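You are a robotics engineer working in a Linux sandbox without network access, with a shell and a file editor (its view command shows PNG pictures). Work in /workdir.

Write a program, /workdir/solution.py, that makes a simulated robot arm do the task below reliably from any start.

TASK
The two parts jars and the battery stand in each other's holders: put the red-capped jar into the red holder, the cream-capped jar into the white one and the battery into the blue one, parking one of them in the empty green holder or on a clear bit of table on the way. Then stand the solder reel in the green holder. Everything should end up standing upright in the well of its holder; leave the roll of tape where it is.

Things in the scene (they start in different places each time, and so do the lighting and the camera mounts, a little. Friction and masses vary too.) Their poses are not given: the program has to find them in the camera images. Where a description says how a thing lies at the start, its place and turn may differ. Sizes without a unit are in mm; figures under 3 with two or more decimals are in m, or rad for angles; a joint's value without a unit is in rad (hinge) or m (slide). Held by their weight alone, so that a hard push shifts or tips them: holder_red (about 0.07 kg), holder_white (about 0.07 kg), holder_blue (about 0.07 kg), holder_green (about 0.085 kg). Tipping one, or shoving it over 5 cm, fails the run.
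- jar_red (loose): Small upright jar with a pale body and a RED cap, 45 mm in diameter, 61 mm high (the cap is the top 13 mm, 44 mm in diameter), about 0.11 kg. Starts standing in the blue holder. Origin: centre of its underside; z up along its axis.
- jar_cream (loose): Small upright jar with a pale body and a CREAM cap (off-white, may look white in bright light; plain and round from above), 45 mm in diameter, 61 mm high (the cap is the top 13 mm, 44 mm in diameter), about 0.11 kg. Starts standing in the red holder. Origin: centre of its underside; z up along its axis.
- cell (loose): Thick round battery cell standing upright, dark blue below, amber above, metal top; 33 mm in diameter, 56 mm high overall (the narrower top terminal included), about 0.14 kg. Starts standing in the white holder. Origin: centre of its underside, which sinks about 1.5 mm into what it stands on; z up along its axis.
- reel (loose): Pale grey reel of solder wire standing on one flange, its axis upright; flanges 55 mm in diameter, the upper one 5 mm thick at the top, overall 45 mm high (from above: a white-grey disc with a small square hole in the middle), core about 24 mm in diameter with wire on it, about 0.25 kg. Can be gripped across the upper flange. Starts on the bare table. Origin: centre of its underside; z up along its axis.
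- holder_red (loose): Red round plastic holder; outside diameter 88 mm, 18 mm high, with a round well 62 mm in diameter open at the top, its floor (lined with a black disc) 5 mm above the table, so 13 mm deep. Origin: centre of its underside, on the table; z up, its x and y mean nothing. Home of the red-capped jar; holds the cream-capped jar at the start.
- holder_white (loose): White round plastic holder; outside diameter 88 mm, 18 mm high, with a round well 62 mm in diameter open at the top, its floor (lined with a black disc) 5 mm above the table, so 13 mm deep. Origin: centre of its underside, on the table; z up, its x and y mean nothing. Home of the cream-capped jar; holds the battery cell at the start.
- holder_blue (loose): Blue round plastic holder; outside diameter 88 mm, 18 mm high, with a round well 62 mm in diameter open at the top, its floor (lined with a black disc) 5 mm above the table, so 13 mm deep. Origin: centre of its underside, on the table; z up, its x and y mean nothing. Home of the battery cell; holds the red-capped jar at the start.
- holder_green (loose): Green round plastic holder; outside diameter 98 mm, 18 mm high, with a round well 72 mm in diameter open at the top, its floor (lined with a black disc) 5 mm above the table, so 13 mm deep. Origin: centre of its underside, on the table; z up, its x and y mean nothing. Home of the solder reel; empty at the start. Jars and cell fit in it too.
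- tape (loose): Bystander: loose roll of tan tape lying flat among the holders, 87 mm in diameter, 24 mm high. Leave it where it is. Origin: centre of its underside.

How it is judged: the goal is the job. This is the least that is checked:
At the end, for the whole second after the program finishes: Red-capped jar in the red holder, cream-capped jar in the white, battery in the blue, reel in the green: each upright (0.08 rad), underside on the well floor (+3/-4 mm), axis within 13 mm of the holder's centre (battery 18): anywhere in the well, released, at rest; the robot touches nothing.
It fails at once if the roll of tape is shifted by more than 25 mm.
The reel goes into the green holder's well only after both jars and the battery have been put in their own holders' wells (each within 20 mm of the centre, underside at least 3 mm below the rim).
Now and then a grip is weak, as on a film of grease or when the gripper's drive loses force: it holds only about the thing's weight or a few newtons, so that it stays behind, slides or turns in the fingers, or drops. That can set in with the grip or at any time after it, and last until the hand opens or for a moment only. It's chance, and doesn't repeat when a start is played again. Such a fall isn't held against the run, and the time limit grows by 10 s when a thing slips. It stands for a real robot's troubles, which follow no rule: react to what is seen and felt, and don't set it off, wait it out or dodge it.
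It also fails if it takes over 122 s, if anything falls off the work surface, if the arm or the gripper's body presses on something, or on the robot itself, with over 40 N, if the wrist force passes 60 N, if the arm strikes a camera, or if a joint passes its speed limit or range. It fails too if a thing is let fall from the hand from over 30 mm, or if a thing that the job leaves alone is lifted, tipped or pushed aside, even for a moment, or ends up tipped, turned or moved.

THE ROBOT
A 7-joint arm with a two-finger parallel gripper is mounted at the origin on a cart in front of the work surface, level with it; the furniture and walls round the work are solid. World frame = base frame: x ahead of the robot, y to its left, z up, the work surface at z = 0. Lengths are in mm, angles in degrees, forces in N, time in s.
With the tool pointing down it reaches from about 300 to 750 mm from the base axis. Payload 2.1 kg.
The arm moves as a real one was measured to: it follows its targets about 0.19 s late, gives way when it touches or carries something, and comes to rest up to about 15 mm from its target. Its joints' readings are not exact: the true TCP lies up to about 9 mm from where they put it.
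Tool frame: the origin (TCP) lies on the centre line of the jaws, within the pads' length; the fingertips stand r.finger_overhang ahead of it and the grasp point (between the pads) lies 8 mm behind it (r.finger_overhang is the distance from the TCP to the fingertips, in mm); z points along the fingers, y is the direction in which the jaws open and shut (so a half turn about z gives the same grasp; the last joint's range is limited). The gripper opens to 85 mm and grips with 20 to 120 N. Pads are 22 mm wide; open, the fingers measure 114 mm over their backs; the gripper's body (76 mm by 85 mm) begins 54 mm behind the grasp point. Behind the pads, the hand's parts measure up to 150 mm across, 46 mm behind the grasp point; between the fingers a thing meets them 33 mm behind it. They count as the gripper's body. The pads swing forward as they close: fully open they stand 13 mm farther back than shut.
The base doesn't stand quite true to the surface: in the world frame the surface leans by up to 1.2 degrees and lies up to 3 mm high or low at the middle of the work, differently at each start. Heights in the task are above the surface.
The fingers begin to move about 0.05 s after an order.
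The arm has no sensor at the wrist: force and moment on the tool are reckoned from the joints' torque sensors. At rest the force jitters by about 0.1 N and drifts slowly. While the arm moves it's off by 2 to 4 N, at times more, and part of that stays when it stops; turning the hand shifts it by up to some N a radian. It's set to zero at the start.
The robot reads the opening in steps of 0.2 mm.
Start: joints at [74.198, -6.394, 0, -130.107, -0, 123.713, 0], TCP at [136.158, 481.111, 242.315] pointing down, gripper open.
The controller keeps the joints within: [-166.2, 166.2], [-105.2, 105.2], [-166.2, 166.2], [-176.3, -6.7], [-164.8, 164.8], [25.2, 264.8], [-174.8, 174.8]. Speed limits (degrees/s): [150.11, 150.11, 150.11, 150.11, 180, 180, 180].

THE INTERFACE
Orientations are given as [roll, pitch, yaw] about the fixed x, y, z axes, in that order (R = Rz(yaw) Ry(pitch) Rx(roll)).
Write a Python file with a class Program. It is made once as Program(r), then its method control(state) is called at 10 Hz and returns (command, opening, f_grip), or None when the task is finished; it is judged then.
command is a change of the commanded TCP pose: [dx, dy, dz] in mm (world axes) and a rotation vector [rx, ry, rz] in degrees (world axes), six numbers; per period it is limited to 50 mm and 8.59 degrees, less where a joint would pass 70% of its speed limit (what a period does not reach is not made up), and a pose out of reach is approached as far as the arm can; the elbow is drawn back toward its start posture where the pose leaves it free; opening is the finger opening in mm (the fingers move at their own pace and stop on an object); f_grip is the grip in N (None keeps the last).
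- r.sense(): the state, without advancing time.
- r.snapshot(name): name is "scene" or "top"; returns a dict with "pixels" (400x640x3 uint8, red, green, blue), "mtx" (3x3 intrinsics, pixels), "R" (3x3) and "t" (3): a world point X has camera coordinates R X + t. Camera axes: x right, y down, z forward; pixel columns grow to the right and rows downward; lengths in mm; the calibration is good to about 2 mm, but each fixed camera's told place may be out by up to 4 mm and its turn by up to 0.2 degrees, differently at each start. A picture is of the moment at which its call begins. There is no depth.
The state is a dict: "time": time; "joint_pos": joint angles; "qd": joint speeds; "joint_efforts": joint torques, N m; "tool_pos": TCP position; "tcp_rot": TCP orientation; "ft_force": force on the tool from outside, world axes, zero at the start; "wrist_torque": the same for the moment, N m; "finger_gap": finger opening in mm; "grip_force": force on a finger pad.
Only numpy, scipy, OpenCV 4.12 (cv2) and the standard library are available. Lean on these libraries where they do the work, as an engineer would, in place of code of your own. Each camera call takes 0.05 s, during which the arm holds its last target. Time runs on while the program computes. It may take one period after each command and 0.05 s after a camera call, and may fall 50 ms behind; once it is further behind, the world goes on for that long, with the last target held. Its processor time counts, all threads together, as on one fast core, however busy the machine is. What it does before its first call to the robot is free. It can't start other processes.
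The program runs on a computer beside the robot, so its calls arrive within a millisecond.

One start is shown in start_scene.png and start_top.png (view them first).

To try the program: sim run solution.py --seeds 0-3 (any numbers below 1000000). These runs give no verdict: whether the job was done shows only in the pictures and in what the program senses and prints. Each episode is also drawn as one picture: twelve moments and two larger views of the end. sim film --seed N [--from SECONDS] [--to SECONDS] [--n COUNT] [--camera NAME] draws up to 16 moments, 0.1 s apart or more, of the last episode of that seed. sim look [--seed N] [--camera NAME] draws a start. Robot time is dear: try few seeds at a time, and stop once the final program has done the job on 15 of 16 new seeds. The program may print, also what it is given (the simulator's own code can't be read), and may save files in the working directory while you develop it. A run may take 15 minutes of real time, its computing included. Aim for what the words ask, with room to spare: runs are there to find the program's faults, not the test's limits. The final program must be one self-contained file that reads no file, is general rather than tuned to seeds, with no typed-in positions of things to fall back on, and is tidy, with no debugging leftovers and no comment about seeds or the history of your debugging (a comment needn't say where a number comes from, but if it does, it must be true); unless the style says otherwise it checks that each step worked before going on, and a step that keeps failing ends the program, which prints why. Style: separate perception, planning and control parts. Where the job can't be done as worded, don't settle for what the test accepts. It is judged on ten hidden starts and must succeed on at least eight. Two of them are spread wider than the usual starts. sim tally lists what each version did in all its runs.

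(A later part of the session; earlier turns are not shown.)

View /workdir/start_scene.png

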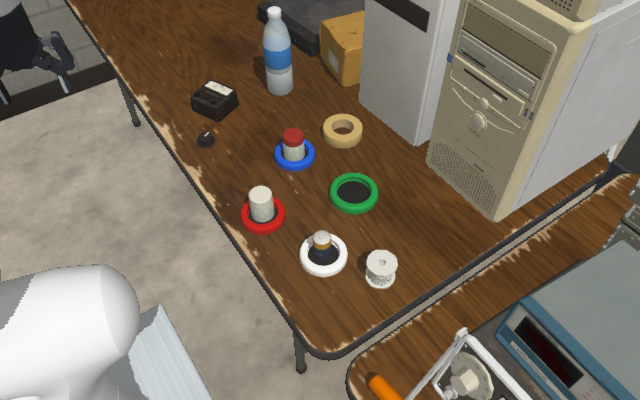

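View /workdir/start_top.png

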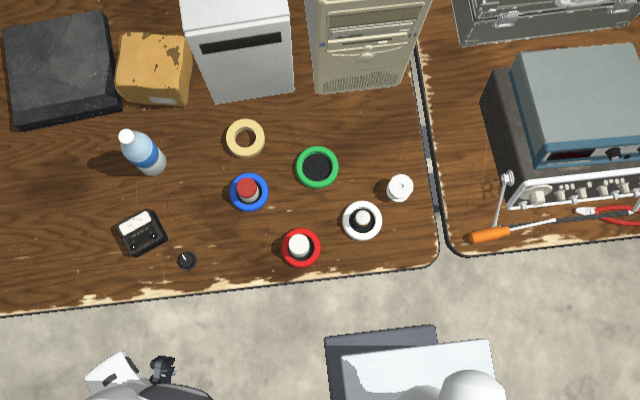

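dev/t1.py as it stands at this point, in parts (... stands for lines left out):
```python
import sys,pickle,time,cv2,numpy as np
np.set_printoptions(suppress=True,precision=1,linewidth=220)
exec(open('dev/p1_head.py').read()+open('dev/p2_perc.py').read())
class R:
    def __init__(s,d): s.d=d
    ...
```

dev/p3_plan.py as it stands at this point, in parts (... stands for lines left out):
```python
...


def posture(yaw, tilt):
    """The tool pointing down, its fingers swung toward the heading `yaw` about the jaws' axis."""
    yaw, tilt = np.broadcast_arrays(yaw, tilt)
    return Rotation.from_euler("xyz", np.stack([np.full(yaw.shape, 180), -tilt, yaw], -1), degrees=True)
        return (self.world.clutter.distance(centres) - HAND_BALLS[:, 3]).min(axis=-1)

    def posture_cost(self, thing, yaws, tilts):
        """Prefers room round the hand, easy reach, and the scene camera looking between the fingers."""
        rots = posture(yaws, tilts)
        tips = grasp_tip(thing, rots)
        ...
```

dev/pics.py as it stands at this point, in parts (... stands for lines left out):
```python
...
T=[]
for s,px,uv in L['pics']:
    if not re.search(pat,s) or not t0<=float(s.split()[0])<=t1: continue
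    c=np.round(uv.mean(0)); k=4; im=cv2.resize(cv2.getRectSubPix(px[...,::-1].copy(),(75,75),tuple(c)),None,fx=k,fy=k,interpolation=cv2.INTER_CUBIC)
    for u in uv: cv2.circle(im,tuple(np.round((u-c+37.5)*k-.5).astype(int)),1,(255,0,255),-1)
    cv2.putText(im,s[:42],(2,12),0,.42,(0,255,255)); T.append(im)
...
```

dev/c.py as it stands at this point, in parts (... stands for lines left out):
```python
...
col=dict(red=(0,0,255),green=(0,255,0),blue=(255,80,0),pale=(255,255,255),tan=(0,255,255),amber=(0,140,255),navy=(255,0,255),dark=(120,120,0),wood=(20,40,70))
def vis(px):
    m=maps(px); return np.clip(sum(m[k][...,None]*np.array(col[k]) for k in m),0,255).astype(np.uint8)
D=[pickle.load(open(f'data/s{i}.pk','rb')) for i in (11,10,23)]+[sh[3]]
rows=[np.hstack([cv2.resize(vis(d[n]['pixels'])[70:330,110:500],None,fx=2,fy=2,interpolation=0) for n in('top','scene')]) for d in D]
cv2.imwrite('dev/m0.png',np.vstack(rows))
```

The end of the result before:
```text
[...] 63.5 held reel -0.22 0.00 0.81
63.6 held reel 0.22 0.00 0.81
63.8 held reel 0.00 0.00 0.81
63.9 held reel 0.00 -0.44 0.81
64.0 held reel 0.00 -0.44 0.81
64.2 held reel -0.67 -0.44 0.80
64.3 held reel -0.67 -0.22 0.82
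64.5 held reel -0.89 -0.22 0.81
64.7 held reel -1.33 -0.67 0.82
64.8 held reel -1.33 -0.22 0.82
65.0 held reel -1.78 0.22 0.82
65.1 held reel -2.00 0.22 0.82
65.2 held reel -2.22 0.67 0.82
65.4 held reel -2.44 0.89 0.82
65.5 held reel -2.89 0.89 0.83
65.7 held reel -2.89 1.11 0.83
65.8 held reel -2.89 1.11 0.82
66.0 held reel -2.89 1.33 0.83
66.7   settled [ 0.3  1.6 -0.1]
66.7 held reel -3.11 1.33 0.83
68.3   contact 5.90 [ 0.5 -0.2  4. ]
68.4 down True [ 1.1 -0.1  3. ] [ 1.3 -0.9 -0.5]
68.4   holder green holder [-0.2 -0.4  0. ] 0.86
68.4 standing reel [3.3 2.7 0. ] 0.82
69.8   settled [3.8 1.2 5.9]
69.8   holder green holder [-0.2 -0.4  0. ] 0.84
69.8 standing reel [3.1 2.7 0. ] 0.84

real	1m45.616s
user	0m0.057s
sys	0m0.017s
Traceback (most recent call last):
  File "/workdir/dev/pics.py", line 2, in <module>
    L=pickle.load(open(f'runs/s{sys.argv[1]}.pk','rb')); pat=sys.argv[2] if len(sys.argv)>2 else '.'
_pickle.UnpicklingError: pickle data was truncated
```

```bash
cd /workdir; grep '   g' runs/s0.log | awk 'NR%6==1' | head -20; sim film --seed 0 --from 28 --to 31 --n 6 --camera scene
```

View /workdir/pics/film_26_0.png

```text
12.8    g 31.46 59.41 [ 1.3 -0.2 -1.3]
13.8    g 31.46 59.41 [ 2.3  0.6 -2.1]
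14.7    g 31.46 59.41 [ 1.7  0.1 -2.8]
24.9    g 43.68 61.66 [ 0.2 -0.9 -1.6]
25.8    g 43.68 61.69 [ 0.6 -1.1 -0.6]
26.6    g 43.68 61.73 [ 0.9 -0.2 -1.6]
36.8    g 43.47 61.13 [-0.  -0.1 -2.2]
37.6    g 43.47 61.12 [-0.4  1.  -0.6]
38.5    g 43.47 61.12 [ 0.8  0.1 -1.8]
39.5    g 43.47 61.12 [ 0.5 -0.7 -0.9]
49.8    g 31.67 59.42 [ 1.  -0.5 -0.6]
50.6    g 31.67 59.41 [ 1.3 -1.2 -1.9]
51.5    g 31.67 59.42 [ 1.5 -0.8 -1. ]
52.5    g 31.67 59.44 [ 1.4 -0.5 -1. ]
63.8    g 49.89 62.45 [-0.3  0.5 -3.2]
64.7    g 49.89 62.44 [-0.   0.8 -3.7]
65.5    g 49.89 62.45 [ 0.6  0.2 -2.6]
picture: /workdir/pics/part_0_0.png
```

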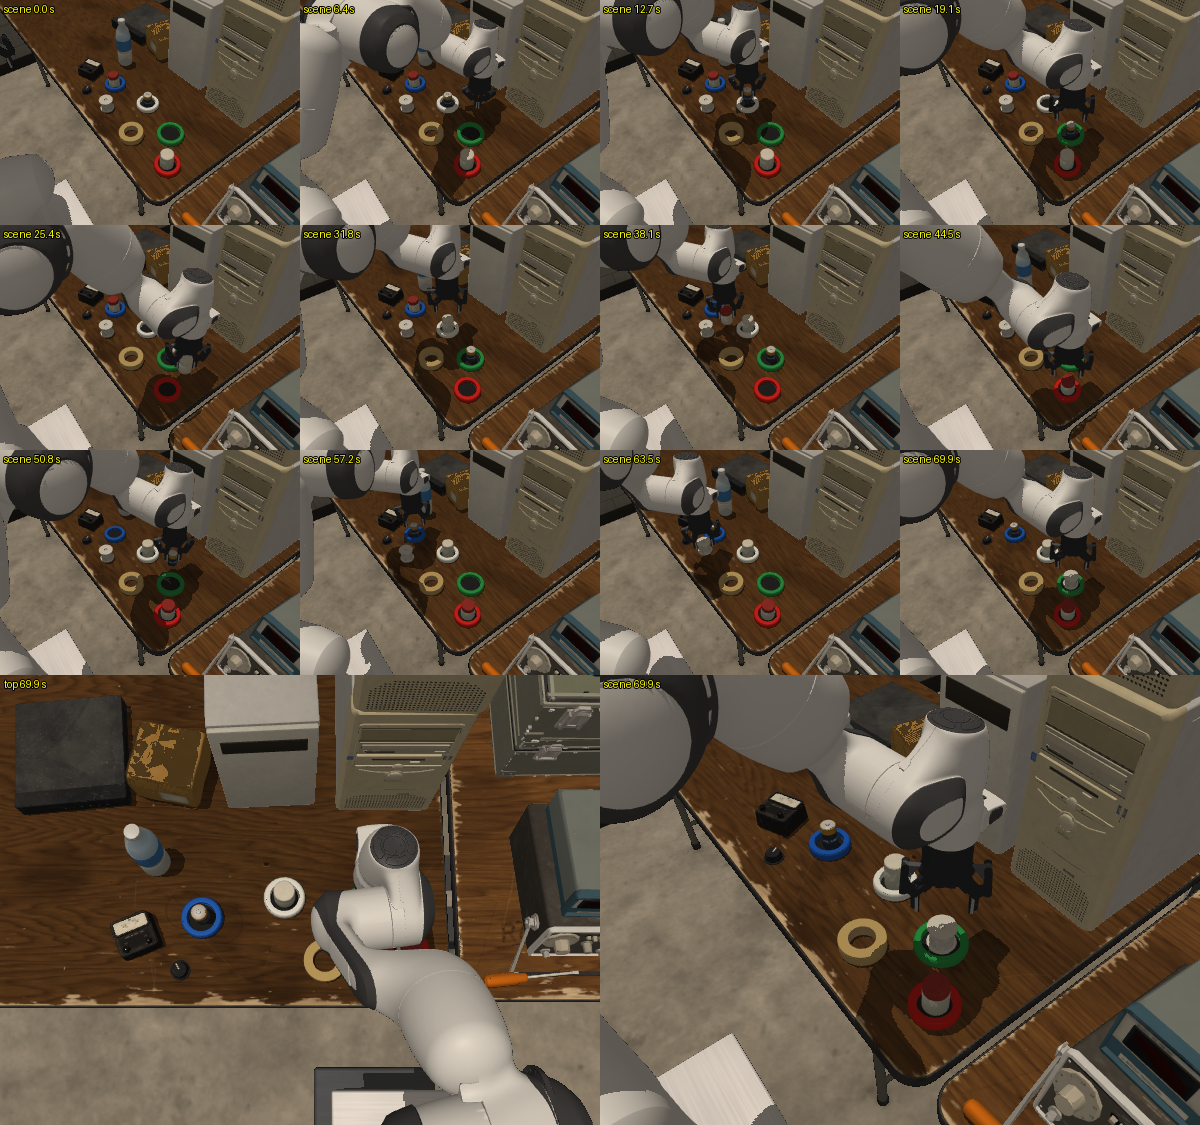

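```bash
cd /workdir; python3 - <<'E'
s=open('dev/p1_head.py').read()
s=s.replace('''    def moved(self, shift):''','''    @property
    def drop(self):
        """How far its lowest point lies below its centre (and its highest above)."""
        upright = abs(self.axis[2])
        return upright * self.shape.height / 2 + np.sqrt(max(1 - upright ** 2, 0)) * self.shape.radius

    @property
    def spread(self):
        """How far it reaches sideways from its centre."""
        return np.hypot(self.shape.radius, np.linalg.norm(self.axis[:2]) * self.shape.height / 2)

    @classmethod
    def centred(cls, name, centre, axis):
        return cls(name, centre - axis * SHAPES[name].height / 2, axis)

    def moved(self, shift):''')
s=s.replace('''@dataclass
class Thing:''','''class Slip(Mishap):
    """The load is still between the fingers, but they do not hold it properly."""


@dataclass
class Thing:''')
s=s.replace("UPRIGHT = 8.0                   # a thing that leans less than this counts as standing","UPRIGHT = 10.0                  # a thing seen to lean less than this counts as standing")
open('dev/p1_head.py','w').write(s)

s=open('dev/p2_perc.py').read()
s=s.replace('''        self.channels = r / v''','''        self.pixels = shot["pixels"]
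        self.channels = r / v''') if 0 else s
s=s.replace('''def area_grid(step):''','''def fit_score(thing, views, solids):
    return np.mean([contrast(v, outline(thing, v, solids), np.zeros((1, 3)))[0] for v in views])


def polish(thing, views, solids):
    """Refine a thing's place and lean together; returns it and its score."""
    across = linalg.null_space(thing.axis[None])

    def pose(p):
        return Thing.centred(thing.name, thing.centre + p[:3], unit(thing.axis + across @ p[3:] / 30))

    best = optimize.minimize(lambda p: -fit_score(pose(p), views, solids), np.zeros(5), method="Nelder-Mead",
                             options={"initial_simplex": 3 * np.eye(6, 5) - .5, "maxfev": 70})
    return pose(best.x), -best.fun


def find_any_pose(name, place, top, scene, solids):
    """The best fitting pose of a thing resting near a place on the table; with its score."""
    axes = [UP] + [np.cos(np.radians(lean)) * UP + np.sin(np.radians(lean)) * heading(angle)
                   for lean, step in ((22, 45), (48, 30), (72, 20), (90, 15)) for angle in range(0, 360, step)]
    span = np.arange(-28, 29, 4.0)
    shifts = np.array(list(product(span, span, [0.0])))
    guesses = []
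    for axis in axes:
        guess = Thing.centred(name, place, axis)
        guess = guess.moved((guess.drop + FLOOR) * UP)
        scores = contrast(top, outline(guess, top), shifts)
        guess = guess.moved(shifts[scores.argmax()])
        ray = unit(top.eye - guess.centre) * np.arange(-10, 25, 2.5)[:, None]
        depth_scores = contrast(scene, outline(guess, scene), ray)
        guesses.append((scores.max() + depth_scores.max(), guess.moved(ray[depth_scores.argmax()])))
    guesses.sort(key=lambda entry: -entry[0])
    fits = [refit(guess, [top, scene], 4, solids, np.eye(3)) for _, guess in guesses[:4]]
    return max(fits, key=lambda fit: fit[1])


def cap_upward(jar, views):
    """A lying cream jar has the same outline both ways round; its cap is the warmer coloured end."""
    warmth = 0.0
    for view in views:
        sight = view.eye - jar.centre
        facing = unit(sight - (sight @ jar.axis) * jar.axis)
        patch = (jar.centre + jar.shape.radius * facing
                 + np.linspace(-10, 10, 9)[:, None] * np.cross(jar.axis, facing))
        for end in (1, -1):
            warmth += end * view.sample("warm", patch + end * 23 * jar.axis).mean()
    log('warmth', warmth)
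    return jar if warmth > 0 else Thing.centred(jar.name, jar.centre, -jar.axis)


def area_grid(step):''')
s=s.replace('''    "tan": lambda''','''    "warm": lambda r, g, b, v: ramp(r - g, -.1, .15),
    "tan": lambda''')
s=s.replace('''        self.top_shift = np.zeros(3)
''','')
a=s.index('    def holder_of(self')
s=s[:a]+'''    def neighbours(self, name, point, distance=130):
        return [thing for thing in self.others(name) if flat_distance(thing.base, point) < distance]

    def well_around(self, thing):
        """The holder whose well the thing's underside fits into, seen from above; or None."""
        for name in HOLDERS:
            holder = self.things[name]
            if flat_distance(holder.base, thing.base) < holder.shape.bore - thing.shape.radius + 3:
                return holder
        return None

    def stood(self, name, point):
        """The thing standing upright at a point, on the table or on the floor of a well."""
        thing = Thing(name, self.on_table(point))
        return thing.moved(FLOOR * UP) if self.well_around(thing) else thing

    def holder_of(self, thing):
        """The name of the holder in whose well the thing stands, or None."""
        holder = self.well_around(thing)
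        if holder and thing.lean < UPRIGHT and thing.base[2] < holder.base[2] + FLOOR + 7:
            return holder.name
        return None

    def survey(self, lost=None):
        """With the arm out of the way, see again where everything is; `lost` may be anywhere."""
        views = View(self.robot.snapshot("top"), self.top_shift), self.scene_view()
        for name in (*HOLDERS, "tape"):
            thing = self.things[name]
            seen, score = refit(thing, views, 24, self.neighbours(name, thing.base))
            if score > .3:
                self.things[name] = seen
        for name in sorted(HOME, key=lambda n: n == lost):
            thing = self.things[name]
            solids = self.neighbours(name, thing.base)
            seen, score = refit(thing, views, 10, solids)
            if name == lost or thing.lean > UPRIGHT or score < MIN_SCORE[name]:
                seen = self.search(name, views)
            else:
                seen = self.settled(*polish(seen, views, solids), views)
            log('survey', name, score, seen.base, seen.axis, self.holder_of(seen), pic=(views[0], outline(seen, views[0]), 0))
            log('survey', name, pic=(views[1], outline(seen, views[1]), 0))
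            self.things[name] = seen

    def search(self, name, views):
        """Look for a thing in any pose: in the free holders and wherever the table is not bare."""
        top, scene = views
        others = self.others(name)
        grid = area_grid(3.0)
        grid[..., 2] = self.table(grid) + 20
        strange = (top.sample("wood", grid) < .5) & (self.clutter.distance(grid - 20 * UP) > 8)
        for other in others:
            strange &= flat_distance(grid, other.centre) > other.spread + 5
        labels, count = ndimage.label(ndimage.binary_opening(strange, iterations=2))
        blobs = sorted((grid[labels == i + 1] for i in range(count)), key=len)[-3:]
        places = [blob.mean(axis=0) for blob in blobs] + [self.things[name].centre]
        taken = [self.holder_of(other) for other in others if other.name in HOME]
        places += [self.things[holder].base for holder in (*HOLDERS, "tape") if holder not in taken]
        fits = [find_any_pose(name, self.on_table(place), top, scene, self.neighbours(name, place))
                for place in places]
        fits = [(thing, score) for thing, score in fits
                if not any(other.contains(thing.centre) for other in others if other.name in HOME)]
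        best, score = max(fits, key=lambda fit: fit[1], default=(None, 0))
        log('search', [(t.centre, round(t.lean), round(s, 2)) for t, s in fits])
        if score < MIN_SCORE[name] / 2:
            raise Failure(f"cannot find the {name} any more")
        best = self.settled(*polish(best, views, self.neighbours(name, best.base)), views)
        return cap_upward(best, views) if name == "cream jar" and best.lean > 60 else best

    def settled(self, thing, score, views):
        """Prefer the plain explanation, that the thing stands upright, if it fits about as well."""
        standing, standing_score = refit(self.stood(thing.name, thing.centre), views, 4,
                                         self.neighbours(thing.name, thing.base))
        log('settled', thing.name, thing.lean, score, standing_score)
        if standing_score > .85 * score:
            return standing
        return Thing.centred(thing.name, thing.centre, UP) if thing.lean < UPRIGHT else thing

    def find_fingertips(self, hand):
        """How far the shut fingertips, resting on the table, are from where the arm reckons them."""
        view = self.scene_view()
        x, y, z = hand.rot.as_matrix().T
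        front = -x * np.sign(x @ (hand.tip - view.eye))
        across, along = np.linspace(-9, 9, 8)[:, None], np.linspace(4, 24, 5)[:, None]
        downward = unit(np.cross(y, view.eye - hand.tip))
        points = [hand.tip + PAD_HALF_WIDTH * front + across * y]
        normals = [np.tile(downward * np.sign(downward @ z), (len(across), 1))]
        for sign in (-1, 1):
            points.append(hand.tip + sign * FINGER_THICKNESS * y - along * z)
            normals.append(np.tile(sign * y, (len(along), 1)))
        edges = [Edge("wood", np.vstack(points), -np.vstack(normals))]
        shift, score = best_shift([(view, edges)], LEVEL, 22)
        log('tips', shift, score, pic=(view, edges, shift))
        return shift if score > .35 else None

    def sight_load(self, thing, hand):
        """How far a held thing appears beside and above where it should be; None if it is not seen."""
        view = self.scene_view()
        directions = [unit(np.cross(UP, thing.base - view.eye)), UP]
        solids = [hand, *self.neighbours(thing.name, thing.base)]
        seen, score = refit(thing, [view], 4, solids, directions)
        for sag in (14, 32):
            lower, lower_score = refit(thing.moved(-sag * UP), [view], (4, 10), solids, directions)
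            if lower_score > score + .1:
                seen, score = lower, lower_score
        log('held', thing.name, (seen.base - thing.base) @ directions[0], (seen.base - thing.base)[2], score, pic=(view, outline(seen, view, solids), 0))
        return seen.base - thing.base if score > MIN_SCORE[thing.name] else None

    def sight_resting(self, thing, hand, reach):
        """Refit a thing of known height, and a holder under it, with the hand about; None if not seen."""
        view = self.scene_view()
        for holder in self.neighbours(thing.name, thing.base, 45):
            if holder.name in HOLDERS:
                solids = [hand, thing, *self.neighbours(holder.name, holder.base)]
                seen, score = refit(holder, [view], 14, solids)
                log('  holder', holder.name, seen.base - holder.base, score)
                if score > .45 and flat_distance(seen.base, holder.base) > 1.5:
                    self.things[holder.name] = seen
        solids = [hand, *self.neighbours(thing.name, thing.base)]
        seen, score = refit(thing, [view], reach, solids)
        log('resting', thing.name, seen.base - thing.base, score, pic=(view, outline(seen, view, solids), 0))
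        return seen if score > MIN_SCORE[thing.name] else None


'''
s=s.replace('''EDGE_SPACING = 5.0
''','''EDGE_SPACING = 5.0
# The least fit score that counts as a sighting.  It is low for things that share a colour with a holder.
MIN_SCORE = {"red jar": .35, "cream jar": .28, "battery": .24, "reel": .35}
''')
s=s.replace('''            if score < .2:
                raise''','''            if score < MIN_SCORE[name] / 2:
                raise''')
open('dev/p2_perc.py','w').write(s)
E
sed -i 's/from scipy import ndimage, optimize/from scipy import linalg, ndimage, optimize/' dev/p1_head.py
cat > dev/p3_plan.py <<'E'
# ----------------------------------------------------------------------------------------------
# Planning
# ----------------------------------------------------------------------------------------------

GRASP_HEIGHT = 40.0             # the middle of the pads above a thing's underside
PAD_MIDDLE = 19.0               # the middle of the pads behind the fingertips
TRAVEL_HEIGHT = 82.0            # of the empty hand's tip above the table
CARRY_HEIGHT = 36.0             # least height of a carried thing's underside above the table
CARRY_MARGIN = 14.0             # kept between a carried thing and what it passes over
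TURNING_HEIGHT = 90.0           # of the underside of a thing that is turned in the air
SHOULDER = np.array([0.0, 0.0, 333.0])
WRIST_TO_TIP, WRIST_OFFSET = 280.0, 88.0
AWKWARD = 150.0                 # a posture that costs more than this is avoided if there is a way round

# Balls that cover the hand and wrist: x, y, z in the tool frame from the tip, and radius.
HAND_BALLS = np.array([[0, 44, -25, 14], [0, -44, -25, 14], [0, 56, -66, 22], [0, -56, -66, 22],
                       [0, 54, -95, 22], [0, -54, -95, 22], [0, 0, -108, 43], [0, 0, -150, 43],
                       [0, 0, -195, 48], [44, 44, -200, 32], [0, 0, -280, 54], [0, 0, -325, 52]], float)

# Take `thing` with the hand turned to `take`; set it down as `goal` with the hand turned to `put`.
Move = namedtuple("Move", "thing goal take put cost")


def posture(yaw, tilt):
    """The tool pointing down, its fingers swung toward the heading `yaw` about the jaws' axis."""
    yaw, tilt = np.broadcast_arrays(yaw, tilt)
    return Rotation.from_euler("xyz", np.stack([np.full(yaw.shape, 180), -tilt, yaw], -1), degrees=True)


def wrapped(angle):
    return (angle + 180) % 360 - 180


def ball_centres(tips, rots):
    return tips[..., None, :] + HAND_BALLS[:, :3] @ np.swapaxes(rots.as_matrix(), -1, -2)


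class Planner:
    def __init__(self, world):
        self.world = world

    def next_move(self):
        """The next move, or None when everything is home."""
        world, things = self.world, self.world.things
        astray = [name for name in HOME if world.holder_of(things[name]) != HOME[name]]
        if not astray:
            return None
        if astray != ["reel"]:
            astray = [name for name in astray if name != "reel"]
        for name in astray:
            if not set(self.blockers(HOME[name])) - {name}:
                return self.move_to(things[name], things[HOME[name]].base)
        blockers = [blocker for name in astray for blocker in self.blockers(HOME[name]) if blocker != name]
        name = min(blockers, key=lambda n: SHAPES[n].radius)
        spare = HOME["reel"]
        if name == "reel" or self.blockers(spare):
            return self.move_to(things[name], self.clear_spot(things[name].base, 70, name))
        return self.move_to(things[name], things[spare].base)

    def blockers(self, holder):
        """The names of the things that stand in a holder or lie over its well."""
        holder = self.world.things[holder]
        return [name for name in HOME for thing in [self.world.things[name]]
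                if flat_distance(thing.centre, holder.base) < holder.shape.bore + thing.spread + 5]

    def move_to(self, thing, point):
        """Stand the thing at a point; one lying awkwardly is first laid the right way on clear table."""
        goal = self.world.stood(thing.name, point)
        move = self.best_move(thing, goal)
        if move.cost < AWKWARD or thing.lean < 60:
            return move
        options = [(move.cost, move)]
        middle = np.mean([self.world.things[name].base for name in HOLDERS], axis=0)
        for near, angle in product((thing.centre, middle), range(0, 360, 30)):
            spot = self.clear_spot(near, 70, thing.name)
            laid = Thing.centred(thing.name, spot + thing.shape.radius * UP, heading(angle))
            first = self.best_move(thing, laid)
            options.append((first.cost + self.best_move(laid, goal).cost + AWKWARD / 2, first))
        return min(options, key=lambda option: option[0])[1]

    def best_move(self, thing, goal):
        """The cheapest pair of hand postures that carry the thing into the goal's pose."""
        all_yaws = np.arange(-150, 210, 5.0)
        if thing.lean < UPRIGHT:
            options = [(all_yaws, tilt, all_yaws, tilt) for tilt in range(0, 21, 5)]
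        else:
            options = []
            for flip, sign in ((0, 1), (180, -1)):
                yaw = np.array([azimuth(thing.axis) + flip])
                put_yaws = all_yaws if goal.lean < UPRIGHT else np.array([azimuth(goal.axis) + flip])
                for tilt in range(-55, 56, 5):
                    put_tilt = tilt + sign * (thing.lean - goal.lean)
                    if abs(put_tilt) <= 56:
                        options.append((yaw, tilt, put_yaws, put_tilt))
        best = None
        for take_yaws, take_tilt, put_yaws, put_tilt in options:
            take_costs = self.posture_cost(thing, take_yaws, take_tilt)
            put_costs = self.posture_cost(goal, put_yaws, put_tilt)
            turns = np.abs(wrapped(take_yaws - azimuth(thing.base))[:, None]
                           - wrapped(put_yaws - azimuth(goal.base)))
            costs = take_costs[:, None] + put_costs + np.maximum(turns - 110, 0) ** 2 / 10
            i, j = np.unravel_index(costs.argmin(), costs.shape)
            if best is None or costs[i, j] < best.cost:
                best = Move(thing, goal, posture(take_yaws[i], take_tilt), posture(put_yaws[j], put_tilt),
                            costs[i, j])
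        return best

    def grasp_tip(self, thing, rot):
        """Where the hand's tip must be to hold the thing between the pads, clear of the table."""
        setback = pad_setback(2 * thing.shape.radius)
        along = np.interp(abs(rot.apply(UP) @ thing.axis), [0, .6], [thing.shape.height / 2, GRASP_HEIGHT])
        tip = thing.base + np.multiply.outer(along, thing.axis) + (PAD_MIDDLE + setback) * rot.apply(UP)
        lowest = self.world.table(tip) + 4 + PAD_HALF_WIDTH * np.abs(rot.as_matrix()[..., 2, 0])
        tip[..., 2] = np.maximum(tip[..., 2], lowest)
        return tip

    def clutter_room(self, centres):
        """The least distance between the hand's balls and the clutter."""
        return (self.world.clutter.distance(centres) - HAND_BALLS[:, 3]).min(axis=-1)

    def things_room(self, centres, name):
        """The least distance between the hand's balls and the things other than the named one."""
        room = np.full(centres.shape[:-1], np.inf)
        for other in self.world.others(name):
            beside = flat_distance(centres, other.centre) - other.spread
            above = centres[..., 2] - other.centre[2] - other.drop
            room = np.minimum(room, np.hypot(np.maximum(beside, 0), np.maximum(above, 0)))
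        return (room - HAND_BALLS[:, 3]).min(axis=-1)

    def posture_cost(self, thing, yaws, tilt):
        """Prefers room round the hand, easy reach, and the scene camera looking between the fingers."""
        rots = posture(yaws, tilt)
        tips, pointing = self.grasp_tip(thing, rots), rots.apply(UP)
        centres = ball_centres(tips, rots)
        arm = tips - WRIST_TO_TIP * pointing - SHOULDER
        outward = unit(arm - np.sum(arm * pointing, axis=-1, keepdims=True) * pointing)
        stretch = np.linalg.norm(arm - WRIST_OFFSET * outward, axis=-1)
        twist = np.abs(wrapped(yaws - azimuth(thing.base)))
        askew = np.abs(wrapped(yaws - azimuth(thing.base - self.world.scene_eye)))
        return (np.maximum(30 - self.clutter_room(centres), 0) ** 2 / 6
                + np.maximum(12 - self.things_room(centres, thing.name), 0) ** 2 / 2
                + np.maximum(stretch - 630, 0) ** 2 / 50 + np.maximum(310 - stretch, 0) ** 2 / 30
                + np.maximum(twist - 120, 0) ** 2 / 5 + np.minimum(askew, 55) ** 2 / 100
                + np.minimum(abs(tilt), 25) / 2 + np.maximum(abs(tilt) - 45, 0))

    def route(self, start, start_rot, tip, rot, load=None):
        """A gently bowed path for the hand's tip; with a load, it also avoids passing over things.

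        Returns the path and the height above the table that the load's underside needs.
        """
        u = np.linspace(0, 1, 25)[:, None]
        bows = np.array(list(product(np.linspace(-.8, .8, 11), repeat=2)))
        bowing = (bows[:, :1, None] * (1 - u) + bows[:, 1:, None] * u) * 3 * u * (1 - u)
        paths = start + u * (tip - start) + bowing * np.cross(UP, tip - start)
        steps = np.linalg.norm(np.diff(paths, axis=1), axis=-1).mean(axis=1, keepdims=True)
        room = self.clutter_room(ball_centres(paths, turning(start_rot, rot)(u)))
        toll = 1 + np.maximum(25 - room, 0) ** 2 / 10
        toll += np.maximum(np.abs(flat_distance(paths, SHOULDER) - 560) - 170, 0) / 3
        heights = np.full(len(paths), CARRY_HEIGHT)
        if load is not None:
            spots = paths + (load.base - start)
            toll += 3 * ramp(self.world.clutter.distance(spots * [1, 1, 0]), 70, 30)
            toll += 5 * ramp(spots[..., 0] - AREA[0, 0], 70, 30)
            for other in self.world.others(load.name):
                gap = flat_distance(spots, other.centre) - other.spread - load.spread
                top = other.centre[2] + other.drop - self.world.table(other.base)
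                near = (gap < (FINGER_THICKNESS + 12 if top > 30 else 8)).any(axis=1)
                heights[near] = np.maximum(heights[near], top + CARRY_MARGIN)
                toll += 3 * ramp(gap, 15, -5)
        best = ((toll * steps).sum(axis=1) + 8 * heights).argmin()
        return paths[best], heights[best]

    def clear_spot(self, near, wanted, name=None):
        """A bare bit of table with `wanted` room all round, close to `near` if there is a choice."""
        grid = area_grid(8).reshape(-1, 3)
        room = np.minimum(self.world.clutter.distance(grid) - 20, grid[:, 0] - AREA[0, 0] - 20)
        for other in self.world.others(name):
            room = np.minimum(room, flat_distance(grid, other.centre) - other.spread)
        cost = (flat_distance(grid, near) + 12 * np.maximum(wanted - room, 0)
                + 5 * np.maximum(flat_distance(grid, SHOULDER) - 660, 0))
        return self.world.on_table(grid[cost.argmin()])

    def refuge(self, load, move):
        """The nearest place to put down a slipping load: where it came from, its goal, or bare table."""
        if move.thing.lean > UPRIGHT:
            return move.goal
        spot = self.clear_spot(load.base, load.shape.radius + 18, load.name)
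        places = [move.thing, move.goal, Thing(load.name, spot)]
        return min(places, key=lambda place: flat_distance(place.base, load.base))


def turning(start, end):
    """The orientation as a function of progress 0..1, by yaw and tilt so that the wrist never winds up."""
    a, b = (rot.as_euler("xyz", degrees=True) for rot in (start, end))
    for angles in (a, b):
        angles[0] %= 360
        angles[2] = wrapped(angles[2] - 25) + 25
    return lambda u: Rotation.from_euler("xyz", a + u * (b - a), degrees=True)


E
python3 - <<'E'
s=open('/workdir/dev/p4_ctl.py').read()
s=s.replace('''        start = self.rot
        turn = np.zeros(3) if rot is None else (rot * start.inv()).as_rotvec(degrees=True)
        duration = max(1.5 * along[-1] / speed, np.sqrt(6 * along[-1] / accel),
                       1.5 * np.linalg.norm(turn) / 65, PERIOD)
''','''        rot_at = turning(self.rot, self.rot if rot is None else rot)
        stages = rot_at(np.linspace(0, 1, 9)[:, None])
        turn = np.degrees((stages[1:] * stages[:-1].inv()).magnitude().sum())
        duration = max(1.5 * along[-1] / speed, np.sqrt(6 * along[-1] / accel), 1.5 * turn / 65, PERIOD)
''').replace("Rotation.from_rotvec(u * turn, degrees=True) * start","rot_at(u)")
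s=s.replace('''        self.adapting = True
''','').replace('''        if self.adapting:
            short = self.LAG @ [np.r_[p - self.tcp, (r * self.hand.rot.inv()).as_rotvec(degrees=True)]
                                for p, r in self.sent]
            speed = np.linalg.norm(self.sent[0][0] - self.sent[-1][0]) / (PERIOD * (len(self.LAG) - 1))
            self.bias += (short - self.bias) * 0.6 / (1 + speed / 120)
            self.bias = np.clip(self.bias, [-30] * 3 + [-5] * 3, [30] * 3 + [5] * 3)
''','''        short = self.LAG @ [np.r_[p - self.tcp, (r * self.hand.rot.inv()).as_rotvec(degrees=True)]
                            for p, r in self.sent]
        speed = np.linalg.norm(self.sent[0][0] - self.sent[-1][0]) / (PERIOD * (len(self.LAG) - 1))
        self.bias += (short - self.bias) * 0.7 / (1 + speed / 150)
        self.bias = np.clip(self.bias, -self.MAX_BIAS, self.MAX_BIAS)
''').replace('''present pose
''','''present pose
    MAX_BIAS = np.array([25, 25, 25, 8, 8, 8])
''')
s=s.replace('''    def wait(self, seconds):''','''    def halt(self):
        """Make the present pose the goal."""
        self.tip, self.rot = self.hand.tip, self.hand.rot

    def guarded(self, motion):
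        """Run a motion, but stop if the hand runs into something."""
        before = self.force
        for _ in motion:
            yield
            if np.linalg.norm(self.force - before) > BUMP_FORCE:
                self.halt()
                raise Bump("the hand ran into something")

    def wait(self, seconds):''')
s=s.replace('''    def glide(self, path, rot=None, speed=300.0, accel=600.0):
        """Move the goal smoothly through the path's points, turning to `rot` on the way."""
''','''    def glide(self, path, rot=None, speed=300.0, accel=600.0):
        """Move the goal smoothly through the path's points, turning to `rot` on the way."""
        return self.guarded(self.follow(path, rot, speed, accel))

    def follow(self, path, rot, speed, accel):
''')
s=s.replace('''        for _ in range(round(patience / PERIOD)):
            before = self.hand.tip
            yield
''','''        for _ in self.guarded(self.wait(patience)):
            before = self.hand.tip
            yield
''')
a=s.index('class Program:')
s=s[:a]+'''class Load:
    """The thing in the fingers, and the watch kept on it."""

    def __init__(self, thing, arm, world):
        self.arm, self.world = arm, world
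        self.grip_gap = arm.hand.gap
        self.lift = 0.0             # how far above its reckoned place it last appeared
        self.place_in_hand(thing)

    def place_in_hand(self, thing):
        hand = self.arm.hand
        back = hand.rot.inv()
        self.local = Thing(thing.name, back.apply(thing.base - hand.tip), back.apply(thing.axis))

    def at(self, tip, rot):
        return Thing(self.local.name, tip + rot.apply(self.local.base), rot.apply(self.local.axis))

    @property
    def thing(self):
        return self.at(self.arm.hand.tip, self.arm.hand.rot)

    def tip_for(self, goal, rot):
        """Where the hand's tip must be for the load to rest where `goal` does."""
        held = self.at(np.zeros(3), rot)
        if goal.lean < UPRIGHT:
            return goal.base - held.base
        return goal.centre - held.centre + (held.drop - goal.drop) * UP

    def feel(self):
        if self.arm.hand.gap < min(self.grip_gap, 2 * self.local.shape.radius) - 10:
            raise Mishap(f"the {self.local.name} fell out of the fingers")

    def look(self):
        """Follow the load in the scene camera; returns how far it has sunk in the fingers."""
        self.feel()
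        thing = self.thing
        shift = self.world.sight_load(thing.moved(self.lift * UP), self.arm.hand)
        if shift is None:
            return 0.0
        self.lift += shift[2]
        self.place_in_hand(thing.moved(shift * [.5, .5, 0]))
        return -self.lift

    def check(self):
        """Raise if the load has fallen, or is sliding, or if the grip has gone slack."""
        log('   g', self.arm.hand.gap, self.arm.state['grip_force'], self.arm.force)
        if self.look() > SLIDE:
            raise Slip(f"the {self.local.name} slides in the fingers")
        if self.arm.state["grip_force"] < GRIP_FORCE / 4:
            raise Slip(f"the grip on the {self.local.name} is slack")

    def accept_slide(self):
        """Take the load's apparent sinking for a real one."""
        if -self.lift > SLIDE / 2:
            self.place_in_hand(self.thing.moved(self.lift * UP))
            self.lift = 0.0


class Program:
    def __init__(self, robot):
        self.robot = robot
        self.arm = Arm(robot)
        self.lookout = self.arm.hand        # the start pose, from which the arm hides nothing
        self.job = self.run()

    def control(self, state):
        self.arm.read(state)
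        try:
            next(self.job)
        except StopIteration:
            return None
        except (Failure, Mishap) as reason:
            print(f"Stopped: {reason}.")
            return None
        return self.arm.command(), self.arm.opening, GRIP_FORCE

    def run(self):
        self.world = World(self.robot)
        self.planner = Planner(self.world)
        yield from self.locate_hand()
        tries = Counter()
        surveyed = False
        while (move := self.planner.next_move()) or not surveyed:
            if move is None:
                yield from self.survey()
                surveyed = True
                continue
            name = move.thing.name
            tries[name] += 1
            if tries[name] > MAX_TRIES:
                raise Failure(f"the {name} is still not home after {MAX_TRIES} tries")
            try:
                yield from self.transfer(move)
                surveyed = False
            except Mishap as mishap:
                print(f"{self.arm.state['time']:.1f} s: {mishap}; looking again.")
                log('MISHAP', mishap)
                yield from self.let_go()
                yield from self.survey(lost=name)
                surveyed = True
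        print("Done: everything stands in its holder.")

    def travel(self, tip, rot):
        """Take the empty hand to a pose above the things."""
        path, _ = self.planner.route(self.arm.tip, self.arm.rot, tip, rot)
        yield from self.arm.glide(path, rot, speed=380, accel=800)
        yield from self.arm.settle(4)

    def above(self, point):
        return self.world.on_table(point) + TRAVEL_HEIGHT * UP

    def rise(self):
        tip = self.above(self.arm.tip)
        yield from self.arm.glide(tip if tip[2] > self.arm.tip[2] else self.arm.tip)
        yield from self.arm.settle(10)

    def survey(self, lost=None):
        yield from self.travel(self.lookout.tip, self.lookout.rot)
        self.world.survey(lost)

    def locate_hand(self):
        """Touch the table with shut fingers and see where they are, to correct the arm's readings."""
        arm, world = self.arm, self.world
        middle = np.mean([world.things[name].base for name in HOME.values()], axis=0)
        spot = self.planner.clear_spot(middle, 60)
        yaws = azimuth(spot - world.scene_eye) + np.arange(-30, 31, 5.0)
        rots = posture(yaws, 0)
        room = self.planner.clutter_room(ball_centres(spot, rots))
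        arm.opening = 0.0
        yield from self.travel(self.above(spot), rots[(np.minimum(room, 30) - np.abs(yaws - yaws.mean()) / 5).argmax()])
        yield from arm.glide(spot + 30 * UP)
        if not (yield from arm.feel_down(spot[2] - 25, spot[2] + 20)):
            raise Failure("the table is not where the cameras show it")
        yield from arm.wait(.2)
        arm.shift_frame((world.table(arm.hand.tip) - arm.hand.tip[2]) * UP)
        shift = world.find_fingertips(arm.hand)
        if shift is None:
            print("The fingertips cannot be made out; relying on the arm's readings sideways.")
        else:
            arm.shift_frame(shift)
        log('offset', spot, arm.offset)
        yield from self.rise()

    def transfer(self, move):
        """Carry out one move; a load that slips is put down at once, to be taken afresh."""
        log('MOVE', move.thing.name, move.thing.base, move.goal.base, move.take.as_euler('xyz', degrees=True)[1:], move.put.as_euler('xyz', degrees=True)[1:], move.cost)
        load = yield from self.take(move.thing, move.take)
        goal = move.goal
        try:
            yield from self.carry(load, move)
        except Slip as slip:
            print(f"{self.arm.state['time']:.1f} s: {slip}; putting it down.")
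            log('SLIP', slip)
            goal = yield from self.rescue(load, move)
        yield from self.put(load, goal)

    def take(self, thing, rot):
        arm = self.arm
        width = 2 * thing.shape.radius
        arm.opening = min(width + (34 if thing.lean < 60 else 22), MAX_OPENING)
        tip = self.planner.grasp_tip(thing, rot)
        yield from self.travel(self.above(tip), rot)
        if thing.lean < UPRIGHT:
            yield from arm.glide(tip, accel=300)
            yield from arm.settle(1.5, .8)
        else:
            if (yield from arm.feel_down(tip[2], tip[2] + 25)):
                yield from arm.glide(arm.tip + (pad_setback(arm.opening) + 1) * UP)
        yield from arm.fingers(0)
        log('gap', arm.hand.gap, arm.state['grip_force'])
        if not width - 10 < arm.hand.gap < width + 6:
            raise Mishap(f"the fingers did not close on the {thing.name}")
        seen = self.world.sight_resting(thing, arm.hand, 10)
        if seen is None:
            jaws = arm.hand.rot.apply([0, 1, 0])
            seen = thing.moved(jaws * (jaws @ (arm.hand.tip - thing.centre)))
        self.world.things[thing.name] = seen
        load = Load(seen, arm, self.world)
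        log('held at', load.local.base, 'planned', rot.inv().apply(thing.base - tip))
        return load

    def carry(self, load, move):
        """Lift the load and bring it over its goal, watching it all the way."""
        arm, world = self.arm, self.world
        load.check()
        end = load.tip_for(move.goal, move.put)
        path, height = self.planner.route(arm.tip, arm.rot, end, move.put, load.thing)
        if move.thing.lean > UPRIGHT:
            height = TURNING_HEIGHT
        path[:, 2] = world.table(path) + height + end[2] - (move.goal.centre[2] - move.goal.drop)
        log('height', height)
        yield from watched(arm.glide(path[0], accel=400), load.check)
        yield from watched(arm.settle(8), load.check)
        yield from watched(arm.glide(path, move.put, speed=330, accel=700), load.check)
        yield from watched(arm.settle(2.5, .8), load.check)

    def rescue(self, load, move):
        """Bring a slipping load over the nearest safe place; returns that place."""
        arm = self.arm
        load.accept_slide()
        place = self.planner.refuge(load.at(arm.tip, arm.rot), move._replace(thing=self.world.things[move.thing.name]))
        rot = move.put if move.thing.lean > UPRIGHT else arm.rot
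        tip = load.tip_for(place, rot)
        log('refuge', place.base, tip - arm.tip)
        if flat_distance(tip, arm.tip) > 6:
            tip[2] = max(arm.tip[2], tip[2] + RIM + 6)
            yield from watched(arm.glide([np.r_[arm.tip[:2], tip[2]], tip], rot), load.feel)
        else:
            arm.tip = np.r_[arm.tip[:2], min(arm.tip[2], arm.hand.tip[2])]
        yield from watched(arm.settle(5, .5), load.feel)
        load.look()
        load.accept_slide()
        return place

    def put(self, load, goal):
        """Lower the load until it rests, let go, and see that it stands where it should."""
        arm, world = self.arm, self.world
        for attempt in range(3):
            tip = load.tip_for(goal, arm.rot)
            yield from arm.glide(np.r_[tip[:2], arm.tip[2]])
            touched = yield from watched(arm.feel_down(tip[2] - 12, tip[2] + 20), load.feel)
            short = arm.hand.tip[2] - tip[2]
            log('down', touched, arm.hand.tip - tip, arm.force, load.lift)
            if not touched or short + load.lift < 8 or not world.well_around(goal):
                break
            if attempt == 2:
                raise Mishap(f"the {goal.name} does not go into the well")
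            on_rim = load.thing
            on_rim.base[2] = goal.base[2] + RIM - FLOOR
            load.place_in_hand(world.sight_resting(on_rim, arm.hand, 14) or on_rim)
            load.lift = 0.0
            yield from arm.glide(arm.tip + 10 * UP)
            yield from arm.settle(4, .6)
        yield from self.let_go()
        seen = world.sight_resting(goal, arm.hand, 16) if goal.lean < UPRIGHT else None
        if seen is None or world.holder_of(seen) != world.holder_of(goal):
            world.things[goal.name] = goal
            yield from self.survey(lost=goal.name)
        else:
            world.things[goal.name] = seen

    def let_go(self):
        """Open the fingers, after lowering anything still in them onto what is below, and rise."""
        arm = self.arm
        if arm.opening == 0 and arm.hand.gap > 20 and arm.hand.tip[2] > self.world.table(arm.tip) + 45:
            yield from arm.feel_down(self.world.table(arm.tip) + 15, arm.tip[2] - 30)
        if arm.opening == 0 and arm.hand.gap > 20:
            yield from arm.fingers(min(arm.hand.gap + 28, MAX_OPENING))
        yield from self.rise()
'''
s=s.replace('''    """Run a motion, calling `check` after each period."""
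    for _ in motion:
        yield
        check()
''','''    """Run a motion, calling `check` after each period; returns the motion's result."""
    while True:
        try:
            next(motion)
        except StopIteration as end:
            return end.value
        yield
        check()
''').replace('raise Bump(','raise Mishap(').replace('MAX_TRIES = 4','SLIDE = 9.0                     # a load that appears to sink by this much is sliding\nMAX_TRIES = 6')
open('/workdir/dev/p4_ctl.py','w').write(s)
s=open('/workdir/dev/devtail.py').read()
s=s.replace("if uv: _L['pics'].append((s, v.pixels, np.vstack(uv)))","""if uv:
            uv = np.vstack(uv); c = np.round(uv.mean(0))
            _L['pics'].append((s, cv2.imencode('.jpg', cv2.getRectSubPix(v.pixels, (75, 75), tuple(c)), [1, 95])[1], np.float32(uv - c + 37)))""")
s=s.replace("        if out is None or","        if out is None or") 
s+='''
_sv = World.survey
def _survey(self, lost=None):
    if lost: _pk.dump((dict(top=self.robot.snapshot('top'), scene=self.robot.snapshot('scene')), {k: (t.base, t.axis) for k, t in self.things.items()}, lost, self.plane, self.top_shift), open(f"/workdir/runs/lost_{lost[:3]}_{int(self.scene_eye[0]*100)}_{_L['t']:.0f}.pk", 'wb'))
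    _sv(self, lost)
World.survey = _survey
'''
open('/workdir/dev/devtail.py','w').write(s)
s=open('/workdir/dev/pics.py').read()
s=s.replace("c=np.round(uv.mean(0));","c=np.array([37.,37.]); px=cv2.imdecode(px,1);")
open('/workdir/dev/pics.py','w').write(s)
E
sed -i 's/from collections import deque/from collections import Counter, deque/' dev/p1_head.py
cat > dev/t3.py <<'E'
import sys,pickle,time
exec(''.join(open(f'dev/{n}.py').read() for n in('p1_head','p2_perc','p3_plan')))
np.set_printoptions(suppress=True,precision=1,linewidth=220)
LOG=[]
def log(*a,pic=None): LOG.append(a)
class R:
    def __init__(s,d): s.d=d
    def snapshot(s,n): return s.d[n]
if __name__=='__main__':
 for i in range(0,24):
    d=pickle.load(open(f'data/s{i}.pk','rb')); w=World(R(d)); old=dict(w.things); p=Planner(w); LOG.clear()
    t0=time.process_time(); w.survey(list(HOME)[i%4]); T=time.process_time()-t0
    print(i,f'{T:.1f}s',[f'{np.linalg.norm(w.things[n].base-old[n].base):.1f}' for n in HOME],[f'{a[1][:3]} {a[2]:.0f} {a[3]:.2f} {a[4]:.2f}' for a in LOG if a[0]=='settled'],[sorted([float(x[2]) for x in a[1]])[::-1] for a in LOG if a[0]=='search'])
    o=[]
    while m:=p.next_move():
        tip=p.grasp_tip(m.thing,m.take); e=p.grasp_tip(m.goal,m.put)
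        path,h=p.route(tip,m.take,e,m.put,m.thing)
        o.append(f"{m.take.as_euler('xyz',degrees=True)[1:]}{m.put.as_euler('xyz',degrees=True)[2]:.0f} c{m.cost:.0f} r{p.clutter_room(ball_centres(tip,m.take)):.0f}/{p.things_room(ball_centres(tip,m.take),m.thing.name):.0f} h{h:.0f}"); w.things[m.thing.name]=m.goal
    print('     ',' | '.join(o))
E
OMP_NUM_THREADS=1 OPENBLAS_NUM_THREADS=1 python3 dev/t3.py
```

```text
0 1.7s ['0.1', '0.3', '0.3', '0.2'] ['cre 1 0.81 0.80', 'bat 3 0.33 0.32', 'ree 2 0.80 0.79', 'red 2 0.67 0.66'] [[0.67, 0.67, 0.13, 0.12, 0.11, 0.08, 0.01]]
      [ 0. 55.]50 c0 r115/18 h36 | [ 0. 50.]55 c0 r55/17 h36 | [ 0. 65.]50 c0 r37/17 h38 | [ 0. 50.]65 c0 r130/18 h36 | [ 0. 70.]50 c0 r34/60 h38
1 1.4s ['0.1', '0.2', '0.3', '0.1'] ['red 2 0.65 0.65', 'bat 2 0.36 0.34', 'ree 1 0.83 0.82', 'cre 0 0.78 0.77'] [[0.78, 0.78, 0.17, 0.14, 0.09, 0.03, 0.0]]
      [ 0. 45.]55 c0 r111/18 h36 | [ 0. 65.]45 c0 r96/17 h36 | [-10.  20.]65 c13 r30/17 h36 | [-10.  55.]20 c13 r80/18 h36 | [ 0. 50.]55 c0 r77/52 h36
2 2.1s ['0.1', '0.2', '0.2', '0.1'] ['red 2 0.66 0.65', 'cre 2 0.72 0.71', 'ree 1 0.82 0.81', 'bat 4 0.36 0.34'] [[0.34, 0.34, 0.15, 0.11, 0.11, 0.1, 0.07]]
      [ 0. 60.]60 c0 r175/18 h36 | [ 0. 55.]60 c0 r93/17 h36 | [ 0. 45.]55 c0 r53/17 h36 | [ 0. 60.]45 c0 r59/18 h36 | [ 0. 50.]60 c0 r110/33 h80
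3 1.2s ['0.3', '0.2', '0.2', '0.1'] ['red 0 0.65 0.64', 'cre 1 0.72 0.71', 'bat 1 0.35 0.34', 'ree 1 0.79 0.78'] [[0.78, 0.78, 0.21, 0.19, 0.15, 0.03]]
      [-5. 45.]50 c5 r111/18 h36 | [ 0. 60.]45 c0 r118/17 h36 | [ 0. 55.]60 c0 r61/17 h36 | [-5. 50.]55 c5 r33/18 h36 | [-5. 55.]50 c5 r180/19 h80
4 1.6s ['0.1', '0.1', '0.3', '0.1'] ['cre 1 0.75 0.73', 'bat 6 0.34 0.32', 'ree 1 0.79 0.79', 'red 0 0.64 0.63'] [[0.63, 0.63, 0.14, 0.1, 0.1, 0.08, 0.0]]
      [ 0. 65.]55 c0 r91/18 h36 | [-5. 20.]65 c8 r28/17 h36 | [-5. 65.]15 c9 r52/17 h36 | [ 0. 55.]65 c0 r82/18 h36 | [-20.  30.]55 c21 r30/41 h36
5 1.2s ['0.1', '0.1', '0.3', '0.1'] ['red 0 0.65 0.65', 'bat 6 0.36 0.34', 'ree 1 0.80 0.80', 'cre 0 0.74 0.74'] [[0.74, 0.74, 0.18, 0.11, 0.11, 0.09, 0.01]]
      [-5. 35.]45 c7 r29/18 h36 | [-5. 55.]45 c6 r81/17 h36 | [ 0. 60.]55 c0 r56/17 h36 | [ 0. 45.]60 c0 r53/18 h36 | [ 0. 55.]45 c0 r138/54 h36
6 2.1s ['0.1', '0.1', '0.1', '0.0'] ['red 1 0.66 0.66', 'cre 0 0.75 0.74', 'ree 2 0.78 0.77', 'bat 19 0.32 0.27'] [[0.29, 0.29, 0.14, 0.11, 0.1, 0.1, 0.06]]
      [ 0. 55.]55 c0 r85/18 h36 | [ 0. 60.]55 c0 r59/17 h36 | [ 0. 45.]65 c0 r80/17 h59 | [ 0. 55.]45 c0 r134/18 h36 | [-5. 40.]55 c7 r28/62 h36
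7 1.2s ['0.2', '0.1', '0.2', '0.1'] ['red 0 0.63 0.63', 'cre 1 0.73 0.72', 'bat 2 0.32 0.31', 'ree 1 0.83 0.83'] [[0.83, 0.83, 0.26, 0.12, 0.11, 0.0]]
      [ 0. 60.]35 c2 r69/18 h36 | [ 0. 40.]60 c0 r30/17 h38 | [ 0. 60.]45 c1 r102/17 h59 | [ 0. 35.]60 c2 r29/18 h36 | [ 0. 45.]35 c2 r77/23 h36
8 1.7s ['0.2', '0.2', '0.1', '0.1'] ['cre 1 0.70 0.70', 'bat 6 0.36 0.34', 'ree 1 0.77 0.77', 'red 1 0.68 0.68'] [[0.68, 0.68, 0.14, 0.12, 0.08, 0.06, 0.0]]
      [ 0. 60.]45 c0 r39/18 h36 | [ 0. 60.]60 c0 r124/17 h36 | [ 0. 45.]60 c0 r82/17 h36 | [ 0. 45.]45 c0 r86/18 h36 | [ 0. 50.]45 c0 r42/35 h36
9 1.2s ['0.1', '0.2', '0.3', '0.2'] ['red 1 0.61 0.60', 'bat 2 0.35 0.34', 'ree 1 0.83 0.82', 'cre 1 0.67 0.66'] [[0.66, 0.66, 0.14, 0.1, 0.1, 0.08, 0.01]]
      [ 0. 60.]65 c0 r90/18 h36 | [ 0. 30.]60 c1 r28/17 h36 | [ 0. 45.]30 c1 r45/17 h36 | [ 0. 65.]45 c0 r114/18 h36 | [ 0. 50.]65 c0 r96/83 h36
10 2.0s ['0.2', '0.1', '0.2', '0.1'] ['red 2 0.66 0.65', 'cre 1 0.74 0.73', 'ree 1 0.83 0.82', 'bat 1 0.31 0.30'] [[0.3, 0.3, 0.14, 0.13, 0.12, 0.11, 0.03]]
      [ 0. 40.]70 c0 r31/18 h36 | [-5. 35.]40 c10 r26/17 h36 | [-5. 65.]45 c6 r41/17 h36 | [ 0. 70.]55 c1 r33/18 h36 | [ 0. 45.]70 c0 r51/59 h36
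11 1.1s ['0.1', '0.0', '0.2', '0.0'] ['red 0 0.66 0.66', 'cre 1 0.72 0.72', 'bat 6 0.37 0.34', 'ree 1 0.82 0.82'] [[0.82, 0.82, 0.19, 0.17, 0.07, 0.0]]
      [-5. 60.]65 c10 r28/18 h36 | [ 0. 55.]55 c3 r109/17 h36 | [-5. 15.]55 c10 r27/17 h38 | [-10.  65.]35 c11 r28/18 h36 | [-5. 50.]65 c10 r166/39 h36
12 1.6s ['0.2', '0.1', '0.3', '0.1'] ['cre 2 0.70 0.69', 'bat 2 0.40 0.39', 'ree 2 0.81 0.81', 'red 3 0.62 0.61'] [[0.61, 0.61, 0.15, 0.07, 0.05, 0.05, 0.0]]
      [ 0. 45.]45 c0 r64/18 h36 | [ 0. 55.]40 c0 r134/17 h59 | [ 0. 50.]55 c2 r30/17 h36 | [ 0. 45.]50 c2 r104/18 h36 | [ 0. 60.]45 c0 r61/29 h36
13 1.1s ['0.2', '0.2', '0.1', '0.1'] ['red 2 0.66 0.67', 'bat 7 0.38 0.35', 'ree 1 0.79 0.79', 'cre 2 0.78 0.77'] [[0.77, 0.77, 0.22, 0.19, 0.13, 0.08, 0.02]]
      [ 0. 65.]55 c0 r56/18 h36 | [ 0. 55.]65 c0 r125/17 h36 | [ 0. 50.]55 c0 r82/17 h36 | [ 0. 55.]50 c0 r103/18 h36 | [-20.  25.]55 c21 r32/45 h36
14 1.9s ['0.1', '0.1', '0.1', '0.1'] ['red 3 0.67 0.66', 'cre 1 0.78 0.78', 'ree 1 0.82 0.82', 'bat 2 0.34 0.33'] [[0.33, 0.33, 0.17, 0.13, 0.12, 0.12, 0.04]]
      [ 0. 50.]45 c0 r157/18 h36 | [ 0. 50.]50 c0 r73/17 h36 | [ 0. 55.]50 c0 r50/17 h36 | [ 0. 45.]60 c0 r47/18 h38 | [ 0. 50.]45 c2 r77/11 h36
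15 1.1s ['0.0', '0.1', '0.2', '0.2'] ['red 0 0.64 0.64', 'cre 0 0.75 0.75', 'bat 2 0.36 0.35', 'ree 1 0.83 0.83'] [[0.83, 0.83, 0.2, 0.12, 0.09, 0.04]]
      [-5. 45.]55 c5 r29/18 h36 | [-5. 45.]35 c7 r87/17 h36 | [ 0. 60.]45 c0 r43/17 h36 | [ 0. 55.]60 c0 r136/18 h36 | [ 0. 50.]55 c0 r85/75 h36
16 1.4s ['0.1', '0.1', '0.1', '0.1'] ['cre 1 0.70 0.69', 'bat 1 0.39 0.38', 'ree 1 0.79 0.78', 'red 1 0.64 0.63'] [[0.63, 0.63, 0.1, 0.07, 0.06, 0.06, 0.0]]
      [ 0. 55.]30 c3 r78/18 h36 | [ 0. 35.]55 c0 r49/17 h36 | [ 0. 50.]40 c0 r95/17 h36 | [ 0. 30.]50 c3 r27/18 h36 | [ 0. 65.]30 c3 r53/63 h36
17 1.2s ['0.2', '0.1', '0.2', '0.1'] ['red 0 0.64 0.63', 'bat 3 0.38 0.37', 'ree 2 0.80 0.80', 'cre 3 0.67 0.66'] [[0.66, 0.66, 0.16, 0.09, 0.06, 0.03, 0.0]]
      [ 0. 80.]50 c2 r30/18 h36 | [-5. 40.]80 c7 r33/17 h36 | [ 0. 50.]30 c3 r71/17 h36 | [ 0. 50.]50 c0 r110/18 h36 | [ 0. 50.]50 c12 r23/36 h36
18 2.0s ['0.1', '0.2', '0.1', '0.3'] ['red 1 0.68 0.67', 'cre 1 0.78 0.78', 'ree 2 0.83 0.83', 'bat 1 0.34 0.33'] [[0.33, 0.33, 0.15, 0.12, 0.12, 0.1, 0.03]]
      [-5. 60.]50 c5 r126/18 h36 | [ 0. 30.]60 c1 r28/17 h36 | [ 0. 45.]20 c3 r117/17 h36 | [-5. 50.]45 c5 r29/18 h36 | [-5. 75.]50 c16 r27/74 h36
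19 1.2s ['0.0', '0.1', '0.2', '0.0'] ['red 1 0.65 0.65', 'cre 1 0.71 0.71', 'bat 1 0.35 0.35', 'ree 1 0.81 0.81'] [[0.81, 0.81, 0.22, 0.16, 0.11, 0.02]]
      [-10.  70.]55 c11 r28/18 h36 | [-15.  35.]70 c16 r29/17 h38 | [-15.  65.]35 c15 r72/17 h38 | [ 0. 55.]65 c0 r186/18 h36 | [ 0. 40.]55 c0 r62/73 h36
20 1.7s ['0.2', '0.1', '0.1', '0.2'] ['cre 2 0.81 0.78', 'bat 0 0.36 0.35', 'ree 3 0.84 0.81', 'red 3 0.69 0.66'] [[0.67, 0.67, 0.13, 0.12, 0.07, 0.03, 0.0]]
      [-10.  20.]55 c14 r29/18 h36 | [-15.  55.]35 c15 r161/17 h36 | [ 0. 40.]55 c0 r82/17 h36 | [ 0. 55.]40 c0 r107/18 h36 | [ 0. 70.]55 c12 r26/71 h74
21 1.3s ['0.1', '0.1', '0.2', '0.1'] ['red 2 0.61 0.60', 'bat 5 0.34 0.33', 'ree 2 0.78 0.77', 'cre 2 0.65 0.65'] [[0.65, 0.65, 0.13, 0.1, 0.07, 0.07, 0.02]]
      [ 0. 60.]45 c0 r63/18 h36 | [ 0. 55.]60 c0 r95/17 h36 | [ 0. 50.]55 c0 r132/17 h36 | [ 0. 45.]50 c0 r74/18 h36 | [ 0. 50.]45 c1 r29/27 h36
22 2.0s ['0.1', '0.1', '14.9', '0.2'] ['red 0 0.65 0.64', 'cre 1 0.76 0.75', 'ree 1 0.79 0.79', 'bat 16 0.37 0.29'] [[0.31, 0.31, 0.16, 0.13, 0.1, 0.09, 0.07]]
      [15.  96.9]35 c23 r182/20 h36 | [ 0. 45.]60 c0 r67/17 h36 | [ 0. 55.]50 c0 r98/17 h36 | [ 0. 35.]55 c0 r40/18 h36 | [ 0. 50.]35 c0 r99/56 h36
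23 1.1s ['0.2', '0.1', '0.3', '0.2'] ['red 1 0.68 0.67', 'cre 0 0.77 0.76', 'bat 0 0.36 0.35', 'ree 1 0.77 0.77'] [[0.77, 0.77, 0.19, 0.18, 0.04, 0.0]]
      [ 0. 65.]65 c0 r104/18 h36 | [ 0. 45.]65 c0 r74/17 h36 | [ 0. 55.]45 c0 r143/17 h36 | [ 0. 65.]55 c0 r30/18 h36 | [ 0. 60.]70 c2 r28/96 h36
```

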